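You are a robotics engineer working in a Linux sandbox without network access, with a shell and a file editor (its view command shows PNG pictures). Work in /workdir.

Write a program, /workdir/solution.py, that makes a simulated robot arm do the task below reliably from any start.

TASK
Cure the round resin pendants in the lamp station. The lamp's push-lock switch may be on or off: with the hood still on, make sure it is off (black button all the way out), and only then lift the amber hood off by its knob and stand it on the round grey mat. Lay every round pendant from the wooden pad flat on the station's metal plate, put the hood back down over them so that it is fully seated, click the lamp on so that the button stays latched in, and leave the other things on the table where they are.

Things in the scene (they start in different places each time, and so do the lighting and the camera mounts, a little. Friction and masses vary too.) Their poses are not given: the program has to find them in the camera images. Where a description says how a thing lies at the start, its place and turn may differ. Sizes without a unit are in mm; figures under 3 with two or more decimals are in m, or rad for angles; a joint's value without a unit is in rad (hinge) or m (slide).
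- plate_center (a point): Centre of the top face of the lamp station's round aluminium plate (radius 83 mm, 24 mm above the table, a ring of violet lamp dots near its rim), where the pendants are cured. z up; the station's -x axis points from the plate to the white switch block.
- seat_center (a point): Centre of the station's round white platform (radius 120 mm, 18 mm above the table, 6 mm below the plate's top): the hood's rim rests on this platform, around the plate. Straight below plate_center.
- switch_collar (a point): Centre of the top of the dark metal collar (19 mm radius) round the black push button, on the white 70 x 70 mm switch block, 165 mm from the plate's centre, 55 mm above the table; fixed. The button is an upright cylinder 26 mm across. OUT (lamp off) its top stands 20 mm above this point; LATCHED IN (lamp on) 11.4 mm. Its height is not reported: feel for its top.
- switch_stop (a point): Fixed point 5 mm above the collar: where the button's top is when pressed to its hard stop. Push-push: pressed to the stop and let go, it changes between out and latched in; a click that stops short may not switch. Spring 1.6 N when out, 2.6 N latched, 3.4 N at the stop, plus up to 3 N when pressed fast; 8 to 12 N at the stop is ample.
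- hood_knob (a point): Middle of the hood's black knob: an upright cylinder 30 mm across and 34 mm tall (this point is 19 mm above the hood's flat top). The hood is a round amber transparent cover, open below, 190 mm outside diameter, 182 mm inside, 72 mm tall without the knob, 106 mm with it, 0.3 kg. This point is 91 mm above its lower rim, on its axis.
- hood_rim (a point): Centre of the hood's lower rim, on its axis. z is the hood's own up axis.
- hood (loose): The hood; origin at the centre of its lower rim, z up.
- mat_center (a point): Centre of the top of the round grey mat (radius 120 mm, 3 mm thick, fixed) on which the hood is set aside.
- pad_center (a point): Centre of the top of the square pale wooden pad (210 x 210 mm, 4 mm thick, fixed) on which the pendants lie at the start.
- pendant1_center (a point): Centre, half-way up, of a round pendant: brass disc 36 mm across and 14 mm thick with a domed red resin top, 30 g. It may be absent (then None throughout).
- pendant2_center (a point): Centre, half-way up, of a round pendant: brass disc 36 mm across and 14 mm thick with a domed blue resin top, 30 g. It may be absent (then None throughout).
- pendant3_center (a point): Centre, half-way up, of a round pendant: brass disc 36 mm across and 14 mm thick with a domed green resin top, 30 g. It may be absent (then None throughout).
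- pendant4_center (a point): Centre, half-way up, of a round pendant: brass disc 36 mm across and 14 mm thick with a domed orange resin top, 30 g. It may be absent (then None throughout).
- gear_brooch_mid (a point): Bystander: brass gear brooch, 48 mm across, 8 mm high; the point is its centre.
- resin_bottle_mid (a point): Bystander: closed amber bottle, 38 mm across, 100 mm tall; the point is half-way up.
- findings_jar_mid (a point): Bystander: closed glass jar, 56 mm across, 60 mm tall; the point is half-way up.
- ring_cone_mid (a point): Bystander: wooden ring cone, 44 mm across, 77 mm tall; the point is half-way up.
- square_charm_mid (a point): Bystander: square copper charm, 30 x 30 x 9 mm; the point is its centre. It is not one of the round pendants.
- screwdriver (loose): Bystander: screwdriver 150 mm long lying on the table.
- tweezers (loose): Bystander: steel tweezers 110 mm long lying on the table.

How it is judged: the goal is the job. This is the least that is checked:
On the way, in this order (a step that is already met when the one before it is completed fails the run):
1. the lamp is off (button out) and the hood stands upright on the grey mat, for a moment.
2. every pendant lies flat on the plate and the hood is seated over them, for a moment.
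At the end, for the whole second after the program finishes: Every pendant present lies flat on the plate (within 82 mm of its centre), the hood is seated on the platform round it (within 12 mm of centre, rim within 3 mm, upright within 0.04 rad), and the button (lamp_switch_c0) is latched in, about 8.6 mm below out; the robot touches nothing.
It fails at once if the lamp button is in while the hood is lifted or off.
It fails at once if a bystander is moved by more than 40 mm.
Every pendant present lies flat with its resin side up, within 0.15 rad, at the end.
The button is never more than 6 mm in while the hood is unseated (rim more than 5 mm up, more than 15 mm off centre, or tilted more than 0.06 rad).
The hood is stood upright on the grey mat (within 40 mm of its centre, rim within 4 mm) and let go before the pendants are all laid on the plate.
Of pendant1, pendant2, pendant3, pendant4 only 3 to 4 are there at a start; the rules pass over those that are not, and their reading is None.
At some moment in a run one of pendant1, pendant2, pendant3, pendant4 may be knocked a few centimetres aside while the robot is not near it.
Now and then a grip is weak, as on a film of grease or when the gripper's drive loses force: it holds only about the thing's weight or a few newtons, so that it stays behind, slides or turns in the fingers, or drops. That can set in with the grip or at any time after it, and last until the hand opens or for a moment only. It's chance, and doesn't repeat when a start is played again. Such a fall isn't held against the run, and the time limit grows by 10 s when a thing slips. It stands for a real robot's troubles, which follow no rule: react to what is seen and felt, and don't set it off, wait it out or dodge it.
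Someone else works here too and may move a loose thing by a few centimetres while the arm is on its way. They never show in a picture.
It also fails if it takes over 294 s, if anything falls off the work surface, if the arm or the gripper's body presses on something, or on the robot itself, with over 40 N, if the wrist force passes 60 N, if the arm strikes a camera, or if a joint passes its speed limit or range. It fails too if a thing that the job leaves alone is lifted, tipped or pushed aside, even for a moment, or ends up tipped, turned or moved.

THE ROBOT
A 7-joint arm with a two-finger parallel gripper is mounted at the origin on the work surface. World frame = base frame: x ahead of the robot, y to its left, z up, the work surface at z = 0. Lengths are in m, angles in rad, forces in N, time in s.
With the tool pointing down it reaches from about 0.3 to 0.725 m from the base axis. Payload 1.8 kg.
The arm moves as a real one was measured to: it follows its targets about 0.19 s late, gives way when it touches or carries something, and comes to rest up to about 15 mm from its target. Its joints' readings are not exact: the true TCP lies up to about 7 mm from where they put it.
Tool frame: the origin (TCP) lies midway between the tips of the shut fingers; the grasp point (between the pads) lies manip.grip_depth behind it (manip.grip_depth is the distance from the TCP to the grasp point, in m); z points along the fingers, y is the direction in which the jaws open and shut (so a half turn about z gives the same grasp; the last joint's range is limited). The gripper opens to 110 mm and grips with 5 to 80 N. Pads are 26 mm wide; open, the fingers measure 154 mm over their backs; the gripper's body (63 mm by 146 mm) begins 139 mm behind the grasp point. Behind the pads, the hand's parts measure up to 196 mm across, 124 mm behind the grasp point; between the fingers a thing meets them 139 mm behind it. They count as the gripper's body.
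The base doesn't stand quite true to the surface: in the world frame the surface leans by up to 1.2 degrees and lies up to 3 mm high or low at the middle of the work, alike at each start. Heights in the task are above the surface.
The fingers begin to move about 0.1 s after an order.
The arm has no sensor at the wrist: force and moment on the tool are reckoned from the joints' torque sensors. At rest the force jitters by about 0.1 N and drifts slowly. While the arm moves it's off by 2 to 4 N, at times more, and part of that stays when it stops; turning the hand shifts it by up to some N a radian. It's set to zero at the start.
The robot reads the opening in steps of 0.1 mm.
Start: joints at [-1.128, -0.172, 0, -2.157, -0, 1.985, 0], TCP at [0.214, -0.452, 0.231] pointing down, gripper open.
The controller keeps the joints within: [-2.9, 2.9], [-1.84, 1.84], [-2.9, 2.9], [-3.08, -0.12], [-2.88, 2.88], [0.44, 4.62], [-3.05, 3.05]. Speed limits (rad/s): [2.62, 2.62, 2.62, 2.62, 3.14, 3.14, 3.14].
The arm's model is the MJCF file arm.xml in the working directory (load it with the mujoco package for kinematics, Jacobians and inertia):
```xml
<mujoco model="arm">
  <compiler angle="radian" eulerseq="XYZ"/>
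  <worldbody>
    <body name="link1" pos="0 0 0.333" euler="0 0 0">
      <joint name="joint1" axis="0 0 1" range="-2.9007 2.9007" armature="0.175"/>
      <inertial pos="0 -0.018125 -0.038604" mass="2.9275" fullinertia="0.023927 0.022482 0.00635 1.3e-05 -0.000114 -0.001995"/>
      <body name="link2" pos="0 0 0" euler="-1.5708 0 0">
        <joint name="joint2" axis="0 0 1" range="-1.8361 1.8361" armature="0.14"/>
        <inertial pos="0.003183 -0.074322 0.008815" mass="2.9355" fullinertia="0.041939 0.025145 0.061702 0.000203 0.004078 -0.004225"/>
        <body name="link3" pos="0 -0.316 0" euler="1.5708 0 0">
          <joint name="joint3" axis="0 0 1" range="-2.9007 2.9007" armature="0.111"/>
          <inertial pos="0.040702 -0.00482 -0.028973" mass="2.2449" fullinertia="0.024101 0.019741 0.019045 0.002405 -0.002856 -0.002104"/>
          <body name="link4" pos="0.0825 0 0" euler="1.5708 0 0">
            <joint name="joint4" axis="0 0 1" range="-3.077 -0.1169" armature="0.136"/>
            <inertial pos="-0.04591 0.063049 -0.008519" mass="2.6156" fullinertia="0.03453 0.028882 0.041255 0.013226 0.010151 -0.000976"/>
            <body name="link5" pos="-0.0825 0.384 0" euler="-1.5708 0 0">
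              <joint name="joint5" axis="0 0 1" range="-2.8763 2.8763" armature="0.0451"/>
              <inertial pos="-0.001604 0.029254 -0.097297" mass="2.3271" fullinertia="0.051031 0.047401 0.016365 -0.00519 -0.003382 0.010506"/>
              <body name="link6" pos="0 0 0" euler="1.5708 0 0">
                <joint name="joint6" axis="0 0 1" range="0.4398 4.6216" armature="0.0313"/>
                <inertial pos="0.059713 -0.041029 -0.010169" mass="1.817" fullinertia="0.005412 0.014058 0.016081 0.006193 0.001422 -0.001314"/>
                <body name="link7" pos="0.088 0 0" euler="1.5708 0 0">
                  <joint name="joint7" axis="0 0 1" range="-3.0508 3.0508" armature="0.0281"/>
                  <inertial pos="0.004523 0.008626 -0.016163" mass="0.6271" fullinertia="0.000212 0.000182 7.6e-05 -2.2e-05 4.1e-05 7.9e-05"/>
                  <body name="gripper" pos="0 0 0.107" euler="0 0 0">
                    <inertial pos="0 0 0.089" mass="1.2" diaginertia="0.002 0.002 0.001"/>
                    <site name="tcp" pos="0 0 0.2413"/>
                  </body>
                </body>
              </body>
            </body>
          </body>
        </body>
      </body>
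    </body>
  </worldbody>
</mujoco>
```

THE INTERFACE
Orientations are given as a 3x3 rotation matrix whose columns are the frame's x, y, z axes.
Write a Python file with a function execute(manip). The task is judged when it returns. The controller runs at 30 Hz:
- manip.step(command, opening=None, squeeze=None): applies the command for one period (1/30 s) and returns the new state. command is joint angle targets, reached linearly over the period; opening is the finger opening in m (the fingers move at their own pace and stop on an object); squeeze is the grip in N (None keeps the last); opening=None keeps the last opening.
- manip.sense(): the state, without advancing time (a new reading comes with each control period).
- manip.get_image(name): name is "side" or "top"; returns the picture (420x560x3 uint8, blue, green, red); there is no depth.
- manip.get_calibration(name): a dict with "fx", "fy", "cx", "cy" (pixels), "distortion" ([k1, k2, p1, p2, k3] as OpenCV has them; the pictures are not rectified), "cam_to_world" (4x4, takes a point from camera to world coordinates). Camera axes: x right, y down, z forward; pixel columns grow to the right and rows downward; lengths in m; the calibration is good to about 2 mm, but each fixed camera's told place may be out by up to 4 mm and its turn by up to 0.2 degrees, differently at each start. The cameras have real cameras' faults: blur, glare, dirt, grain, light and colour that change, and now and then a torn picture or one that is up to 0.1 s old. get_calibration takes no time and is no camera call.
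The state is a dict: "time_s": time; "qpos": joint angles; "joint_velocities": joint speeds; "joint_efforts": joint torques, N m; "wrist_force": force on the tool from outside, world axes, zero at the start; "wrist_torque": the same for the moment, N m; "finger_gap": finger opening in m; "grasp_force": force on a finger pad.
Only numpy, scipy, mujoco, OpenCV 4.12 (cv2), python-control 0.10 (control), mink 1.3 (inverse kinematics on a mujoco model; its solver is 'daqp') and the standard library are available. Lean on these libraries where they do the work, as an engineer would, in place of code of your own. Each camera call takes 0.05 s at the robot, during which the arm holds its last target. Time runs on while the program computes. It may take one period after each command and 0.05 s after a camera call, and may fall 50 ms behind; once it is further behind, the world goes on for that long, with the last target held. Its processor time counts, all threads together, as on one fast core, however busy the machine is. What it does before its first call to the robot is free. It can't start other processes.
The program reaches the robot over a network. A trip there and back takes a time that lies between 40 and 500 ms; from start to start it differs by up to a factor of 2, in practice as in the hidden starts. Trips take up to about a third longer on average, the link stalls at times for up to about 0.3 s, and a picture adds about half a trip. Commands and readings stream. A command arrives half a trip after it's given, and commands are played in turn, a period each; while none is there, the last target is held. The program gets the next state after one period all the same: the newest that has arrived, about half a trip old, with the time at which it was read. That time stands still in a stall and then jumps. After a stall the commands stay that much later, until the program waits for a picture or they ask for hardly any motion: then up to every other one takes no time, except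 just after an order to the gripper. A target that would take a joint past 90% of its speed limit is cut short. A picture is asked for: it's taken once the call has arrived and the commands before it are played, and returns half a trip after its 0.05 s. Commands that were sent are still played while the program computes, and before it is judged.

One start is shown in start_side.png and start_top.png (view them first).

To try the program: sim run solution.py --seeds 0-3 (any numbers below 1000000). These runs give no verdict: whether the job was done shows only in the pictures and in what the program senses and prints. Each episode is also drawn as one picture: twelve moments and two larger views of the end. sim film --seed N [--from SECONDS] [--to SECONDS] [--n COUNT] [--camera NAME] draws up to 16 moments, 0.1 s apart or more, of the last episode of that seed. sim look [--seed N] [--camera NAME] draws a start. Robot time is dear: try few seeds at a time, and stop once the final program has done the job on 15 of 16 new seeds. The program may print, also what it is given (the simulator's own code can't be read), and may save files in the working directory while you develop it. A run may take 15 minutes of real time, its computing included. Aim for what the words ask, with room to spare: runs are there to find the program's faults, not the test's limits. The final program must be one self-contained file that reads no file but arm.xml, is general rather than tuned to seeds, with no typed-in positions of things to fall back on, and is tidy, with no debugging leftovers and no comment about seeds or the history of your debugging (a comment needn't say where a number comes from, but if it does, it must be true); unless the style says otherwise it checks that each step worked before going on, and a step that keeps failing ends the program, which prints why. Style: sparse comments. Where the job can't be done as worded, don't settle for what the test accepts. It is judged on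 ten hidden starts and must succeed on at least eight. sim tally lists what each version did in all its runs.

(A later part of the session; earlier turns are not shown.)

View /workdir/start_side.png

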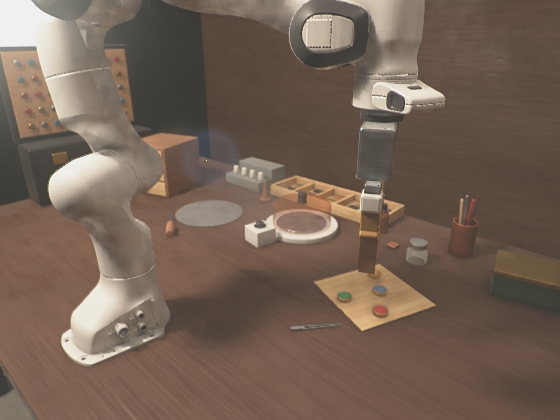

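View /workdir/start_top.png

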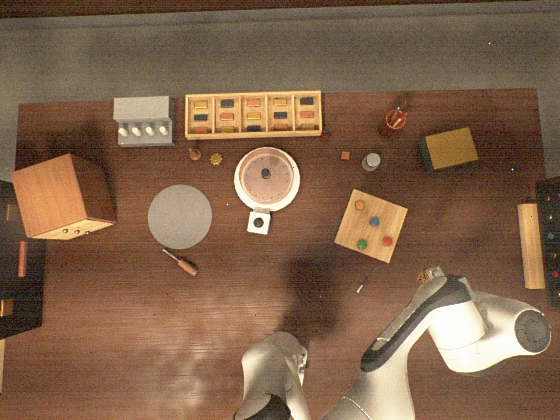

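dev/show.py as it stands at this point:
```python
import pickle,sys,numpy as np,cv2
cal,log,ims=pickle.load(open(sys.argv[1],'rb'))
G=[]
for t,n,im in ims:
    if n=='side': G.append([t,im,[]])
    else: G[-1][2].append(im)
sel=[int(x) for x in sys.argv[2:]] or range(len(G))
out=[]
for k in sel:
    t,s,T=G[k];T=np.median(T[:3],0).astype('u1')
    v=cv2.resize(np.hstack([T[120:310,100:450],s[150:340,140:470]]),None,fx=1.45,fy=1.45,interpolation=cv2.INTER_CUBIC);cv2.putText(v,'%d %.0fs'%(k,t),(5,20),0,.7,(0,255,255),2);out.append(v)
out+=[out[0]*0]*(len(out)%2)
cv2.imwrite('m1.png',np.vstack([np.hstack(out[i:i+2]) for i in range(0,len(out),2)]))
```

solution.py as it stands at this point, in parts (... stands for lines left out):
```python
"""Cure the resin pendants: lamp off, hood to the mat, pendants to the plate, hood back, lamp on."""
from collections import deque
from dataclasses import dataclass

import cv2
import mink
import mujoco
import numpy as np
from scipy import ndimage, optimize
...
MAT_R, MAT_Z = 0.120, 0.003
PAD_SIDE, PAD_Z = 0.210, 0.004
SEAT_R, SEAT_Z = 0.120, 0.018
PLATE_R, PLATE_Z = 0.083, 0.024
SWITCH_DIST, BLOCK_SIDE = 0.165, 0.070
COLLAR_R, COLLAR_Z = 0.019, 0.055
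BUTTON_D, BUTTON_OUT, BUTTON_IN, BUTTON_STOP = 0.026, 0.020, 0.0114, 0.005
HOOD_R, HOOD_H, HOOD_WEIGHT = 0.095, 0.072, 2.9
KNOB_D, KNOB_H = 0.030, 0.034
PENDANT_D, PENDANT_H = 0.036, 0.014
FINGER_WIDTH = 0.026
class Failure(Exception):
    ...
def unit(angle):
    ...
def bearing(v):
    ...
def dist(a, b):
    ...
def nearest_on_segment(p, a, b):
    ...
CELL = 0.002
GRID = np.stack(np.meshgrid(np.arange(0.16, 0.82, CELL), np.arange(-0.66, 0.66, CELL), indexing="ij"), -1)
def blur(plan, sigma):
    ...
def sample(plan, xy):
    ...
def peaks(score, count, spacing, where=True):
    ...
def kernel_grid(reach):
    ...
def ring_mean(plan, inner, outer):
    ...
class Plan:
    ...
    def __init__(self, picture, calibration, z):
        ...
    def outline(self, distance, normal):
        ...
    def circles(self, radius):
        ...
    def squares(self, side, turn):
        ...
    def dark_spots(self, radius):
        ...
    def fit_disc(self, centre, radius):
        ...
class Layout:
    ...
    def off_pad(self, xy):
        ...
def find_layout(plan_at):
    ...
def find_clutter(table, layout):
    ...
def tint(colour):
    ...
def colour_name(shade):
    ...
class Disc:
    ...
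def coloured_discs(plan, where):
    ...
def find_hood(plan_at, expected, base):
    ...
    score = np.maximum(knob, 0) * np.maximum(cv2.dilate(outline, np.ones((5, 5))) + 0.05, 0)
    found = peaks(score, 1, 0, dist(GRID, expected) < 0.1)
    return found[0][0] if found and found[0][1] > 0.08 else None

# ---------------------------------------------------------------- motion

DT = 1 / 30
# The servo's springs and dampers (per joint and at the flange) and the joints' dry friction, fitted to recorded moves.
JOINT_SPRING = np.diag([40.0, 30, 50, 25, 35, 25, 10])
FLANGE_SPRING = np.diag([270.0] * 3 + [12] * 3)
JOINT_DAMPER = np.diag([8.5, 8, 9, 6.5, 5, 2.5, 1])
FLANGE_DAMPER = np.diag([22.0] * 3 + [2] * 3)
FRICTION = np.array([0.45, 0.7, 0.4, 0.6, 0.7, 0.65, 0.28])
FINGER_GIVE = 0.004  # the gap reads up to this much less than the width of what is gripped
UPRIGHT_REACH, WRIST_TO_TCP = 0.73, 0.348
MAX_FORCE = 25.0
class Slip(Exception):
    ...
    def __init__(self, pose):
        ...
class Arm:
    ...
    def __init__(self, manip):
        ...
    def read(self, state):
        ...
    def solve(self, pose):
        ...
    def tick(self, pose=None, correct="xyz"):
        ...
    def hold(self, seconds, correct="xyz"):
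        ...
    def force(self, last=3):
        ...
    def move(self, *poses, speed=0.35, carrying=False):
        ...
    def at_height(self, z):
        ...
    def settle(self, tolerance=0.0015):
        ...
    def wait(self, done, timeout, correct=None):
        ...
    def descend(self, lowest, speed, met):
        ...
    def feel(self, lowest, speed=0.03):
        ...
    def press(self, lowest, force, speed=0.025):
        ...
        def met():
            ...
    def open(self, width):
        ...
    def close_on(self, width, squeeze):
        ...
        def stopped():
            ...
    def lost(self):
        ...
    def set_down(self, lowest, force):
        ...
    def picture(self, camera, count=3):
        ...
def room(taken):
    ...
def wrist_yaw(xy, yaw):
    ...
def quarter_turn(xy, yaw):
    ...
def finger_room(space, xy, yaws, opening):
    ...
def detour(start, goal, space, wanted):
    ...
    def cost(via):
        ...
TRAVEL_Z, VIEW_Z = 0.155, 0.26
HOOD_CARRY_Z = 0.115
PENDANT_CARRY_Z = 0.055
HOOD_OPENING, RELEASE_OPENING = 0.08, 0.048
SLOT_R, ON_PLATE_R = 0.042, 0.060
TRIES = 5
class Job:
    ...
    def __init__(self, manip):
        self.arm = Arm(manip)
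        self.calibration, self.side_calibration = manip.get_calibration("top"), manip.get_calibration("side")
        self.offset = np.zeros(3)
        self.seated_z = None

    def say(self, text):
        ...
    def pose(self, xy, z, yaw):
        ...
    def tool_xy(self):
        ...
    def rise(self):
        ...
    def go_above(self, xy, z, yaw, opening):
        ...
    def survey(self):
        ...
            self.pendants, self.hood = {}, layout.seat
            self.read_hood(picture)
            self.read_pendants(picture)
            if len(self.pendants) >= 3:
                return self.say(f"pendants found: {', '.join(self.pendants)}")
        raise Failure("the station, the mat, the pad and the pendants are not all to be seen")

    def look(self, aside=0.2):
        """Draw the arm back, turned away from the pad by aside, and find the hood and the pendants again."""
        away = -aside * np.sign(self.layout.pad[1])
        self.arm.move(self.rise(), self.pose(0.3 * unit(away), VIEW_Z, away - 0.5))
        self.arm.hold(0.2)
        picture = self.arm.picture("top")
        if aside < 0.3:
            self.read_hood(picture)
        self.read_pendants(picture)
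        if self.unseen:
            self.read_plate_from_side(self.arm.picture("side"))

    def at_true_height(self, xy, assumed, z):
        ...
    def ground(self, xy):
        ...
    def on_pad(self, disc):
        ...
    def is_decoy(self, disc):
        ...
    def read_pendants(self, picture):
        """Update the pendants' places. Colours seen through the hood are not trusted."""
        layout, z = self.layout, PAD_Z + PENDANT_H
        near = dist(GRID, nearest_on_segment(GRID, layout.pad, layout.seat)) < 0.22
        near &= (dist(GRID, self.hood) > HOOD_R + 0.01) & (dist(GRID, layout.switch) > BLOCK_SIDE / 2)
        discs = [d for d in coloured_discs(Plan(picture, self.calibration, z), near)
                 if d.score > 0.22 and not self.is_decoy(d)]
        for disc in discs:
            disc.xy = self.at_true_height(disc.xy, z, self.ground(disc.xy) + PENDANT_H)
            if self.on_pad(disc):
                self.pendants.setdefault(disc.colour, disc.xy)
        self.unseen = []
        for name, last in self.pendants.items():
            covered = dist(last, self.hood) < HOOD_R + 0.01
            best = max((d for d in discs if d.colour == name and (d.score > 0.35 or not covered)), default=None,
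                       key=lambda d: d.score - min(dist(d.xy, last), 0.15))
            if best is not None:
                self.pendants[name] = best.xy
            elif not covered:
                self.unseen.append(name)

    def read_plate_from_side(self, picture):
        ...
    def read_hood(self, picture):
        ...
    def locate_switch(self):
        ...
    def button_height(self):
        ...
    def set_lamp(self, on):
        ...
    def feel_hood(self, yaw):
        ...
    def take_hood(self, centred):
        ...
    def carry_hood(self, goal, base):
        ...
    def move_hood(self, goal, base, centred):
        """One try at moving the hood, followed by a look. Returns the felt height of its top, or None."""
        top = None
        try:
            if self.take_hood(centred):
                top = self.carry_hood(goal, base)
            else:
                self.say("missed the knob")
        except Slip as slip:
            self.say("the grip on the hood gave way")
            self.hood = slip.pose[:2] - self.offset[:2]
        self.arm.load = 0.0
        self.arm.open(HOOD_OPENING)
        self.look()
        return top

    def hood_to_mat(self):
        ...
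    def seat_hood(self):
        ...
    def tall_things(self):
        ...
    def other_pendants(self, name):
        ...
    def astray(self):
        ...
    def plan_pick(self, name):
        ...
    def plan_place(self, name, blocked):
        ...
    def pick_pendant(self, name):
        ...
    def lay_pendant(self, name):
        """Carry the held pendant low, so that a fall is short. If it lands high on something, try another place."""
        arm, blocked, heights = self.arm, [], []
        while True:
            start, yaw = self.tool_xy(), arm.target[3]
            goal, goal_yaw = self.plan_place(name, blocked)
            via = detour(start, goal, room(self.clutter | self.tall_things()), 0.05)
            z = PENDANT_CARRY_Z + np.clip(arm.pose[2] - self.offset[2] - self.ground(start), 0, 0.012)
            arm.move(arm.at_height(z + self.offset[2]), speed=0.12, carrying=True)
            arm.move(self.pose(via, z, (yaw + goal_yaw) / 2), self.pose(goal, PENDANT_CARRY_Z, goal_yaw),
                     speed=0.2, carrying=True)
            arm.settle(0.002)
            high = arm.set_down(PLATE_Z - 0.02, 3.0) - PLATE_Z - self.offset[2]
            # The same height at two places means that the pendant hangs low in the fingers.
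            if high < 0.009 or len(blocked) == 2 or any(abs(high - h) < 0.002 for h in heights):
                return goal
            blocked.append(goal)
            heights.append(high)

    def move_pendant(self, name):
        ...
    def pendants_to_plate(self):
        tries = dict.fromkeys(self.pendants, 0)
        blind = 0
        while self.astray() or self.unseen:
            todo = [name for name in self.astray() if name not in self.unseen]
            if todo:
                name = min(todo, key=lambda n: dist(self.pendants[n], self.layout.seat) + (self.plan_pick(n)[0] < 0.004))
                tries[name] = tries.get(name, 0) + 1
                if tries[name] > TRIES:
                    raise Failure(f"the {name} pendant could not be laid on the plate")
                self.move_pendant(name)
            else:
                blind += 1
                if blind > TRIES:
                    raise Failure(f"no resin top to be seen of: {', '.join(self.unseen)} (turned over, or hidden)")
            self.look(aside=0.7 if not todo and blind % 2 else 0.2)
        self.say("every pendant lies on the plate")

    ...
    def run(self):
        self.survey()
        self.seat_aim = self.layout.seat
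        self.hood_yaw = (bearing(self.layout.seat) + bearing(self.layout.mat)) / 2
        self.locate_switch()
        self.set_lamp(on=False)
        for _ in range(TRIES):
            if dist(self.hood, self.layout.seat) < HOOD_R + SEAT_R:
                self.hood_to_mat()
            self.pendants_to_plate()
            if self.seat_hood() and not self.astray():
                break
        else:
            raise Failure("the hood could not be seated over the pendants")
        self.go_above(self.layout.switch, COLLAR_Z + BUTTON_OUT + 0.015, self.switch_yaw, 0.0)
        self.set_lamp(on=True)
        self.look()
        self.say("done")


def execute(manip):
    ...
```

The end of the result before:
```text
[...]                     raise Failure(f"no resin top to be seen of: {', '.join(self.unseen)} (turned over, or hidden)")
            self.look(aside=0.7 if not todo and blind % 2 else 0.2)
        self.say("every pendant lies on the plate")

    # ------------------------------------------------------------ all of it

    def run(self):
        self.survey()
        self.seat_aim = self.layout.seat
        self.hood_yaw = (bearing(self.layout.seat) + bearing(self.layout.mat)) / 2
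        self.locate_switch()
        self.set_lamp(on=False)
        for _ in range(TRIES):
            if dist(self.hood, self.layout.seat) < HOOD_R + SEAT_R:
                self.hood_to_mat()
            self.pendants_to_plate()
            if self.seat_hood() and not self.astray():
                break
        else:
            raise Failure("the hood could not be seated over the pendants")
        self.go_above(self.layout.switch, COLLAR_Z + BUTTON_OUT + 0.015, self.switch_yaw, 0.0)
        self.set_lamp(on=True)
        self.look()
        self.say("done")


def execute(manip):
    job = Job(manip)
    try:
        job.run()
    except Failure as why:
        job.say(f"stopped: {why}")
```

```bash
cd /workdir; python3 - <<'E'
def rep(a,b,new):
    global s
    i=s.index(a);j=s.index(b,i);s=s[:i]+new+s[j:]
def sub(a,b):
    global s
    assert s.count(a)==1,(a,s.count(a));s=s.replace(a,b)
s=open('solution.py').read()
sub("# The servo's springs and dampers (per joint and at the flange) and the joints' dry friction, fitted to recorded moves.","# Model of the servo: springs and dampers at the joints and at the flange, and dry friction in the joints.")
sub('''            best = max((d for d in discs if d.colour == name and (d.score > 0.35 or not covered)), default=None,
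                       key=lambda d: d.score - min(dist(d.xy, last), 0.15))
''','''            alike = [d for d in discs if d.colour == name]
            if covered:
                alike = [d for d in alike if d.score > 0.35 and dist(d.xy, last) < 0.1]
            best = max(alike, default=None, key=lambda d: d.score - 1.5 * min(dist(d.xy, last), 0.15))
''')
sub('''    def look(self, aside=0.2):
        """Draw the arm back, turned away from the pad by aside, and find the hood and the pendants again."""
        away = -aside * np.sign(self.layout.pad[1])''','''    def look(self, wide=False):
        """Draw the arm back and find things again. wide swings it further from the pad, which may hide the hood."""
        away = -np.sign(self.layout.pad[1]) * (0.7 if wide else 0.2)''')
sub("        if aside < 0.3:\n","        if not wide:\n")
sub("self.look(aside=0.7 if not todo and blind % 2 else 0.2)","self.look(wide=not todo and blind % 2 == 1)")
sub("tries = dict.fromkeys(self.pendants, 0)\n        blind = 0","tries, blind = Counter(), 0")
sub("tries[name] = tries.get(name, 0) + 1","tries[name] += 1")
sub("import deque","import Counter, deque")
sub('''                name = min(todo, key=lambda n: dist(self.pendants[n], self.layout.seat) + (self.plan_pick(n)[0] < 0.004))
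''','''                # Hemmed-in pendants last, else the nearest first, so that none is carried over another.
                name = min(todo, key=lambda n: (self.plan_pick(n)[0] < 0.004, dist(self.pendants[n], self.layout.seat)))
''')
sub('''        self.say("every pendant lies on the plate")''','''        radii = ", ".join(f"{name} {dist(xy, self.layout.seat) * 1000:.0f}" for name, xy in self.pendants.items())
        self.say(f"every pendant lies on the plate (mm from its centre: {radii})")''')
sub('''        self.look()
        self.say("done")''','''        self.look()
        if self.astray() or dist(self.hood, self.layout.seat) > 0.012:
            raise Failure("the hood or a pendant has moved since the hood was seated")
        self.say("done")''')
sub("        self.seated_z = None\n","""        self.layout = self.clutter = self.hood = None
        self.pendants, self.unseen, self.decoys = {}, [], []
        self.switch_yaw = self.hood_yaw = self.seat_aim = self.seated_z = None
""")
sub('''            blocked.append(goal)
''','''            self.say(f"the {name} pendant stopped {high * 1000:.0f} mm above the plate; trying another place")
            blocked.append(goal)
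''')
open('solution.py','w').write(s)
E
cat > dev/inject2.py <<'E'


# Test only: mislead the program to exercise its checks.
_F=set()
def _once(k):
    if k in _F: return False
    _F.add(k);print('   INJECT',k);return True
_pp=Job.plan_place
def _plan_place(s,name,blocked):
    xy,yaw=_pp(s,name,blocked);on=[p for n,p in s.pendants.items() if n!=name and dist(p,s.layout.seat)<.06]
    return (on[0]+[.008,.012],yaw) if on and _once('occupied') else (xy,yaw)
Job.plan_place=_plan_place
_pk=Job.pick_pendant
def _pick(s,name):
    if _once('pendant moved'): s.pendants[name]=s.pendants[name]+.03*unit(s.plan_pick(name)[1]+np.pi/2)
    return _pk(s,name)
Job.pick_pendant=_pick
_sh=Job.seat_hood
def _seat(s):
    if _once('hood moved'): s.hood=s.hood+[.02,-.025]
    elif _once('bad aim'): s.seat_aim=s.seat_aim+[0,.011]
    return _sh(s)
Job.seat_hood=_seat
_rp=Job.read_pendants
def _read(s,p):
    _rp(s,p)
    if dist(s.pendants.get('red',0),s.layout.seat)<.06 and dist(s.hood,s.layout.seat)>.2: s.unseen.append('red')
Job.read_pendants=_read
E
cat solution.py dev/rec.py dev/inject2.py > dev/inj2.py; time sim run dev/inj2.py --seeds 24 2>&1 | tee data/run7.txt; python3 dev/show.py data/r_353286.pkl
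```

View /workdir/m1.png

```text
seed 24: ran (200.49 s, 8.12 s of it while the program computed)
  peaks (forces smoothed over 0.04 s; joint_speed as a share of its limit): {'wrist_N': 11.86, 'joint_speed': 0.48}; upsets: ['pendant2 knocked at 28.7 s']
  printed:
    data/r_353286.pkl
       0.0 s  pendants found: blue, red, orange
      13.3 s  switch felt [ 8.2 -0.8  2.8] mm from where it was seen
      16.0 s  button top 19.5 mm above the collar
      16.6 s  lamp is off
      35.0 s  hood stands on the mat, 7 mm from its centre
       INJECT pendant moved
      41.8 s  missed the orange pendant
       INJECT occupied
      76.2 s  the red pendant stopped 16 mm above the plate; trying another place
     102.4 s  every pendant lies on the plate (mm from its centre: blue 43, red 42, orange 43)
       INJECT hood moved
     113.5 s  missed the knob
     116.9 s  every pendant lies on the plate (mm from its centre: blue 43, red 42, orange 43)
       INJECT bad aim
     159.7 s  hood stands on the mat, 7 mm from its centre
     159.7 s  every pendant lies on the plate (mm from its centre: blue 43, red 42, orange 43)
     184.3 s  hood is 6.8 mm off centre and -0.4 mm above its seat
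     190.2 s  button top 19.7 mm above the collar
     194.6 s  button top 10.4 mm above the collar
     195.3 s  lamp is on
     197.7 s  done
seed 24 drawn, picture: /workdir/pics/film_10_24.png
1 run

real	4m25.585s
user	0m0.052s
sys	0m0.009s
numpy/_core/fromnumeric.py:3860: RuntimeWarning: Mean of empty slice.
  return _methods._mean(a, axis=axis, dtype=dtype,
numpy/_core/_methods.py:144: RuntimeWarning: invalid value encountered in scalar divide
  ret = ret.dtype.type(ret / rcount)
/workdir/dev/show.py:10: RuntimeWarning: invalid value encountered in cast
  t,s,T=G[k];T=np.median(T[:3],0).astype('u1')
Traceback (most recent call last):
  File "/workdir/dev/show.py", line 11, in <module>
    v=cv2.resize(np.hstack([T[120:310,100:450],s[150:340,140:470]]),None,fx=1.45,fy=1.45,interpolation=cv2.INTER_CUBIC);cv2.putText(v,'%d %.0fs'%(k,t),(5,20),0,.7,(0,255,255),2);out.append(v)
                            ~^^^^^^^^^^^^^^^^^
IndexError: invalid index to scalar variable.
```

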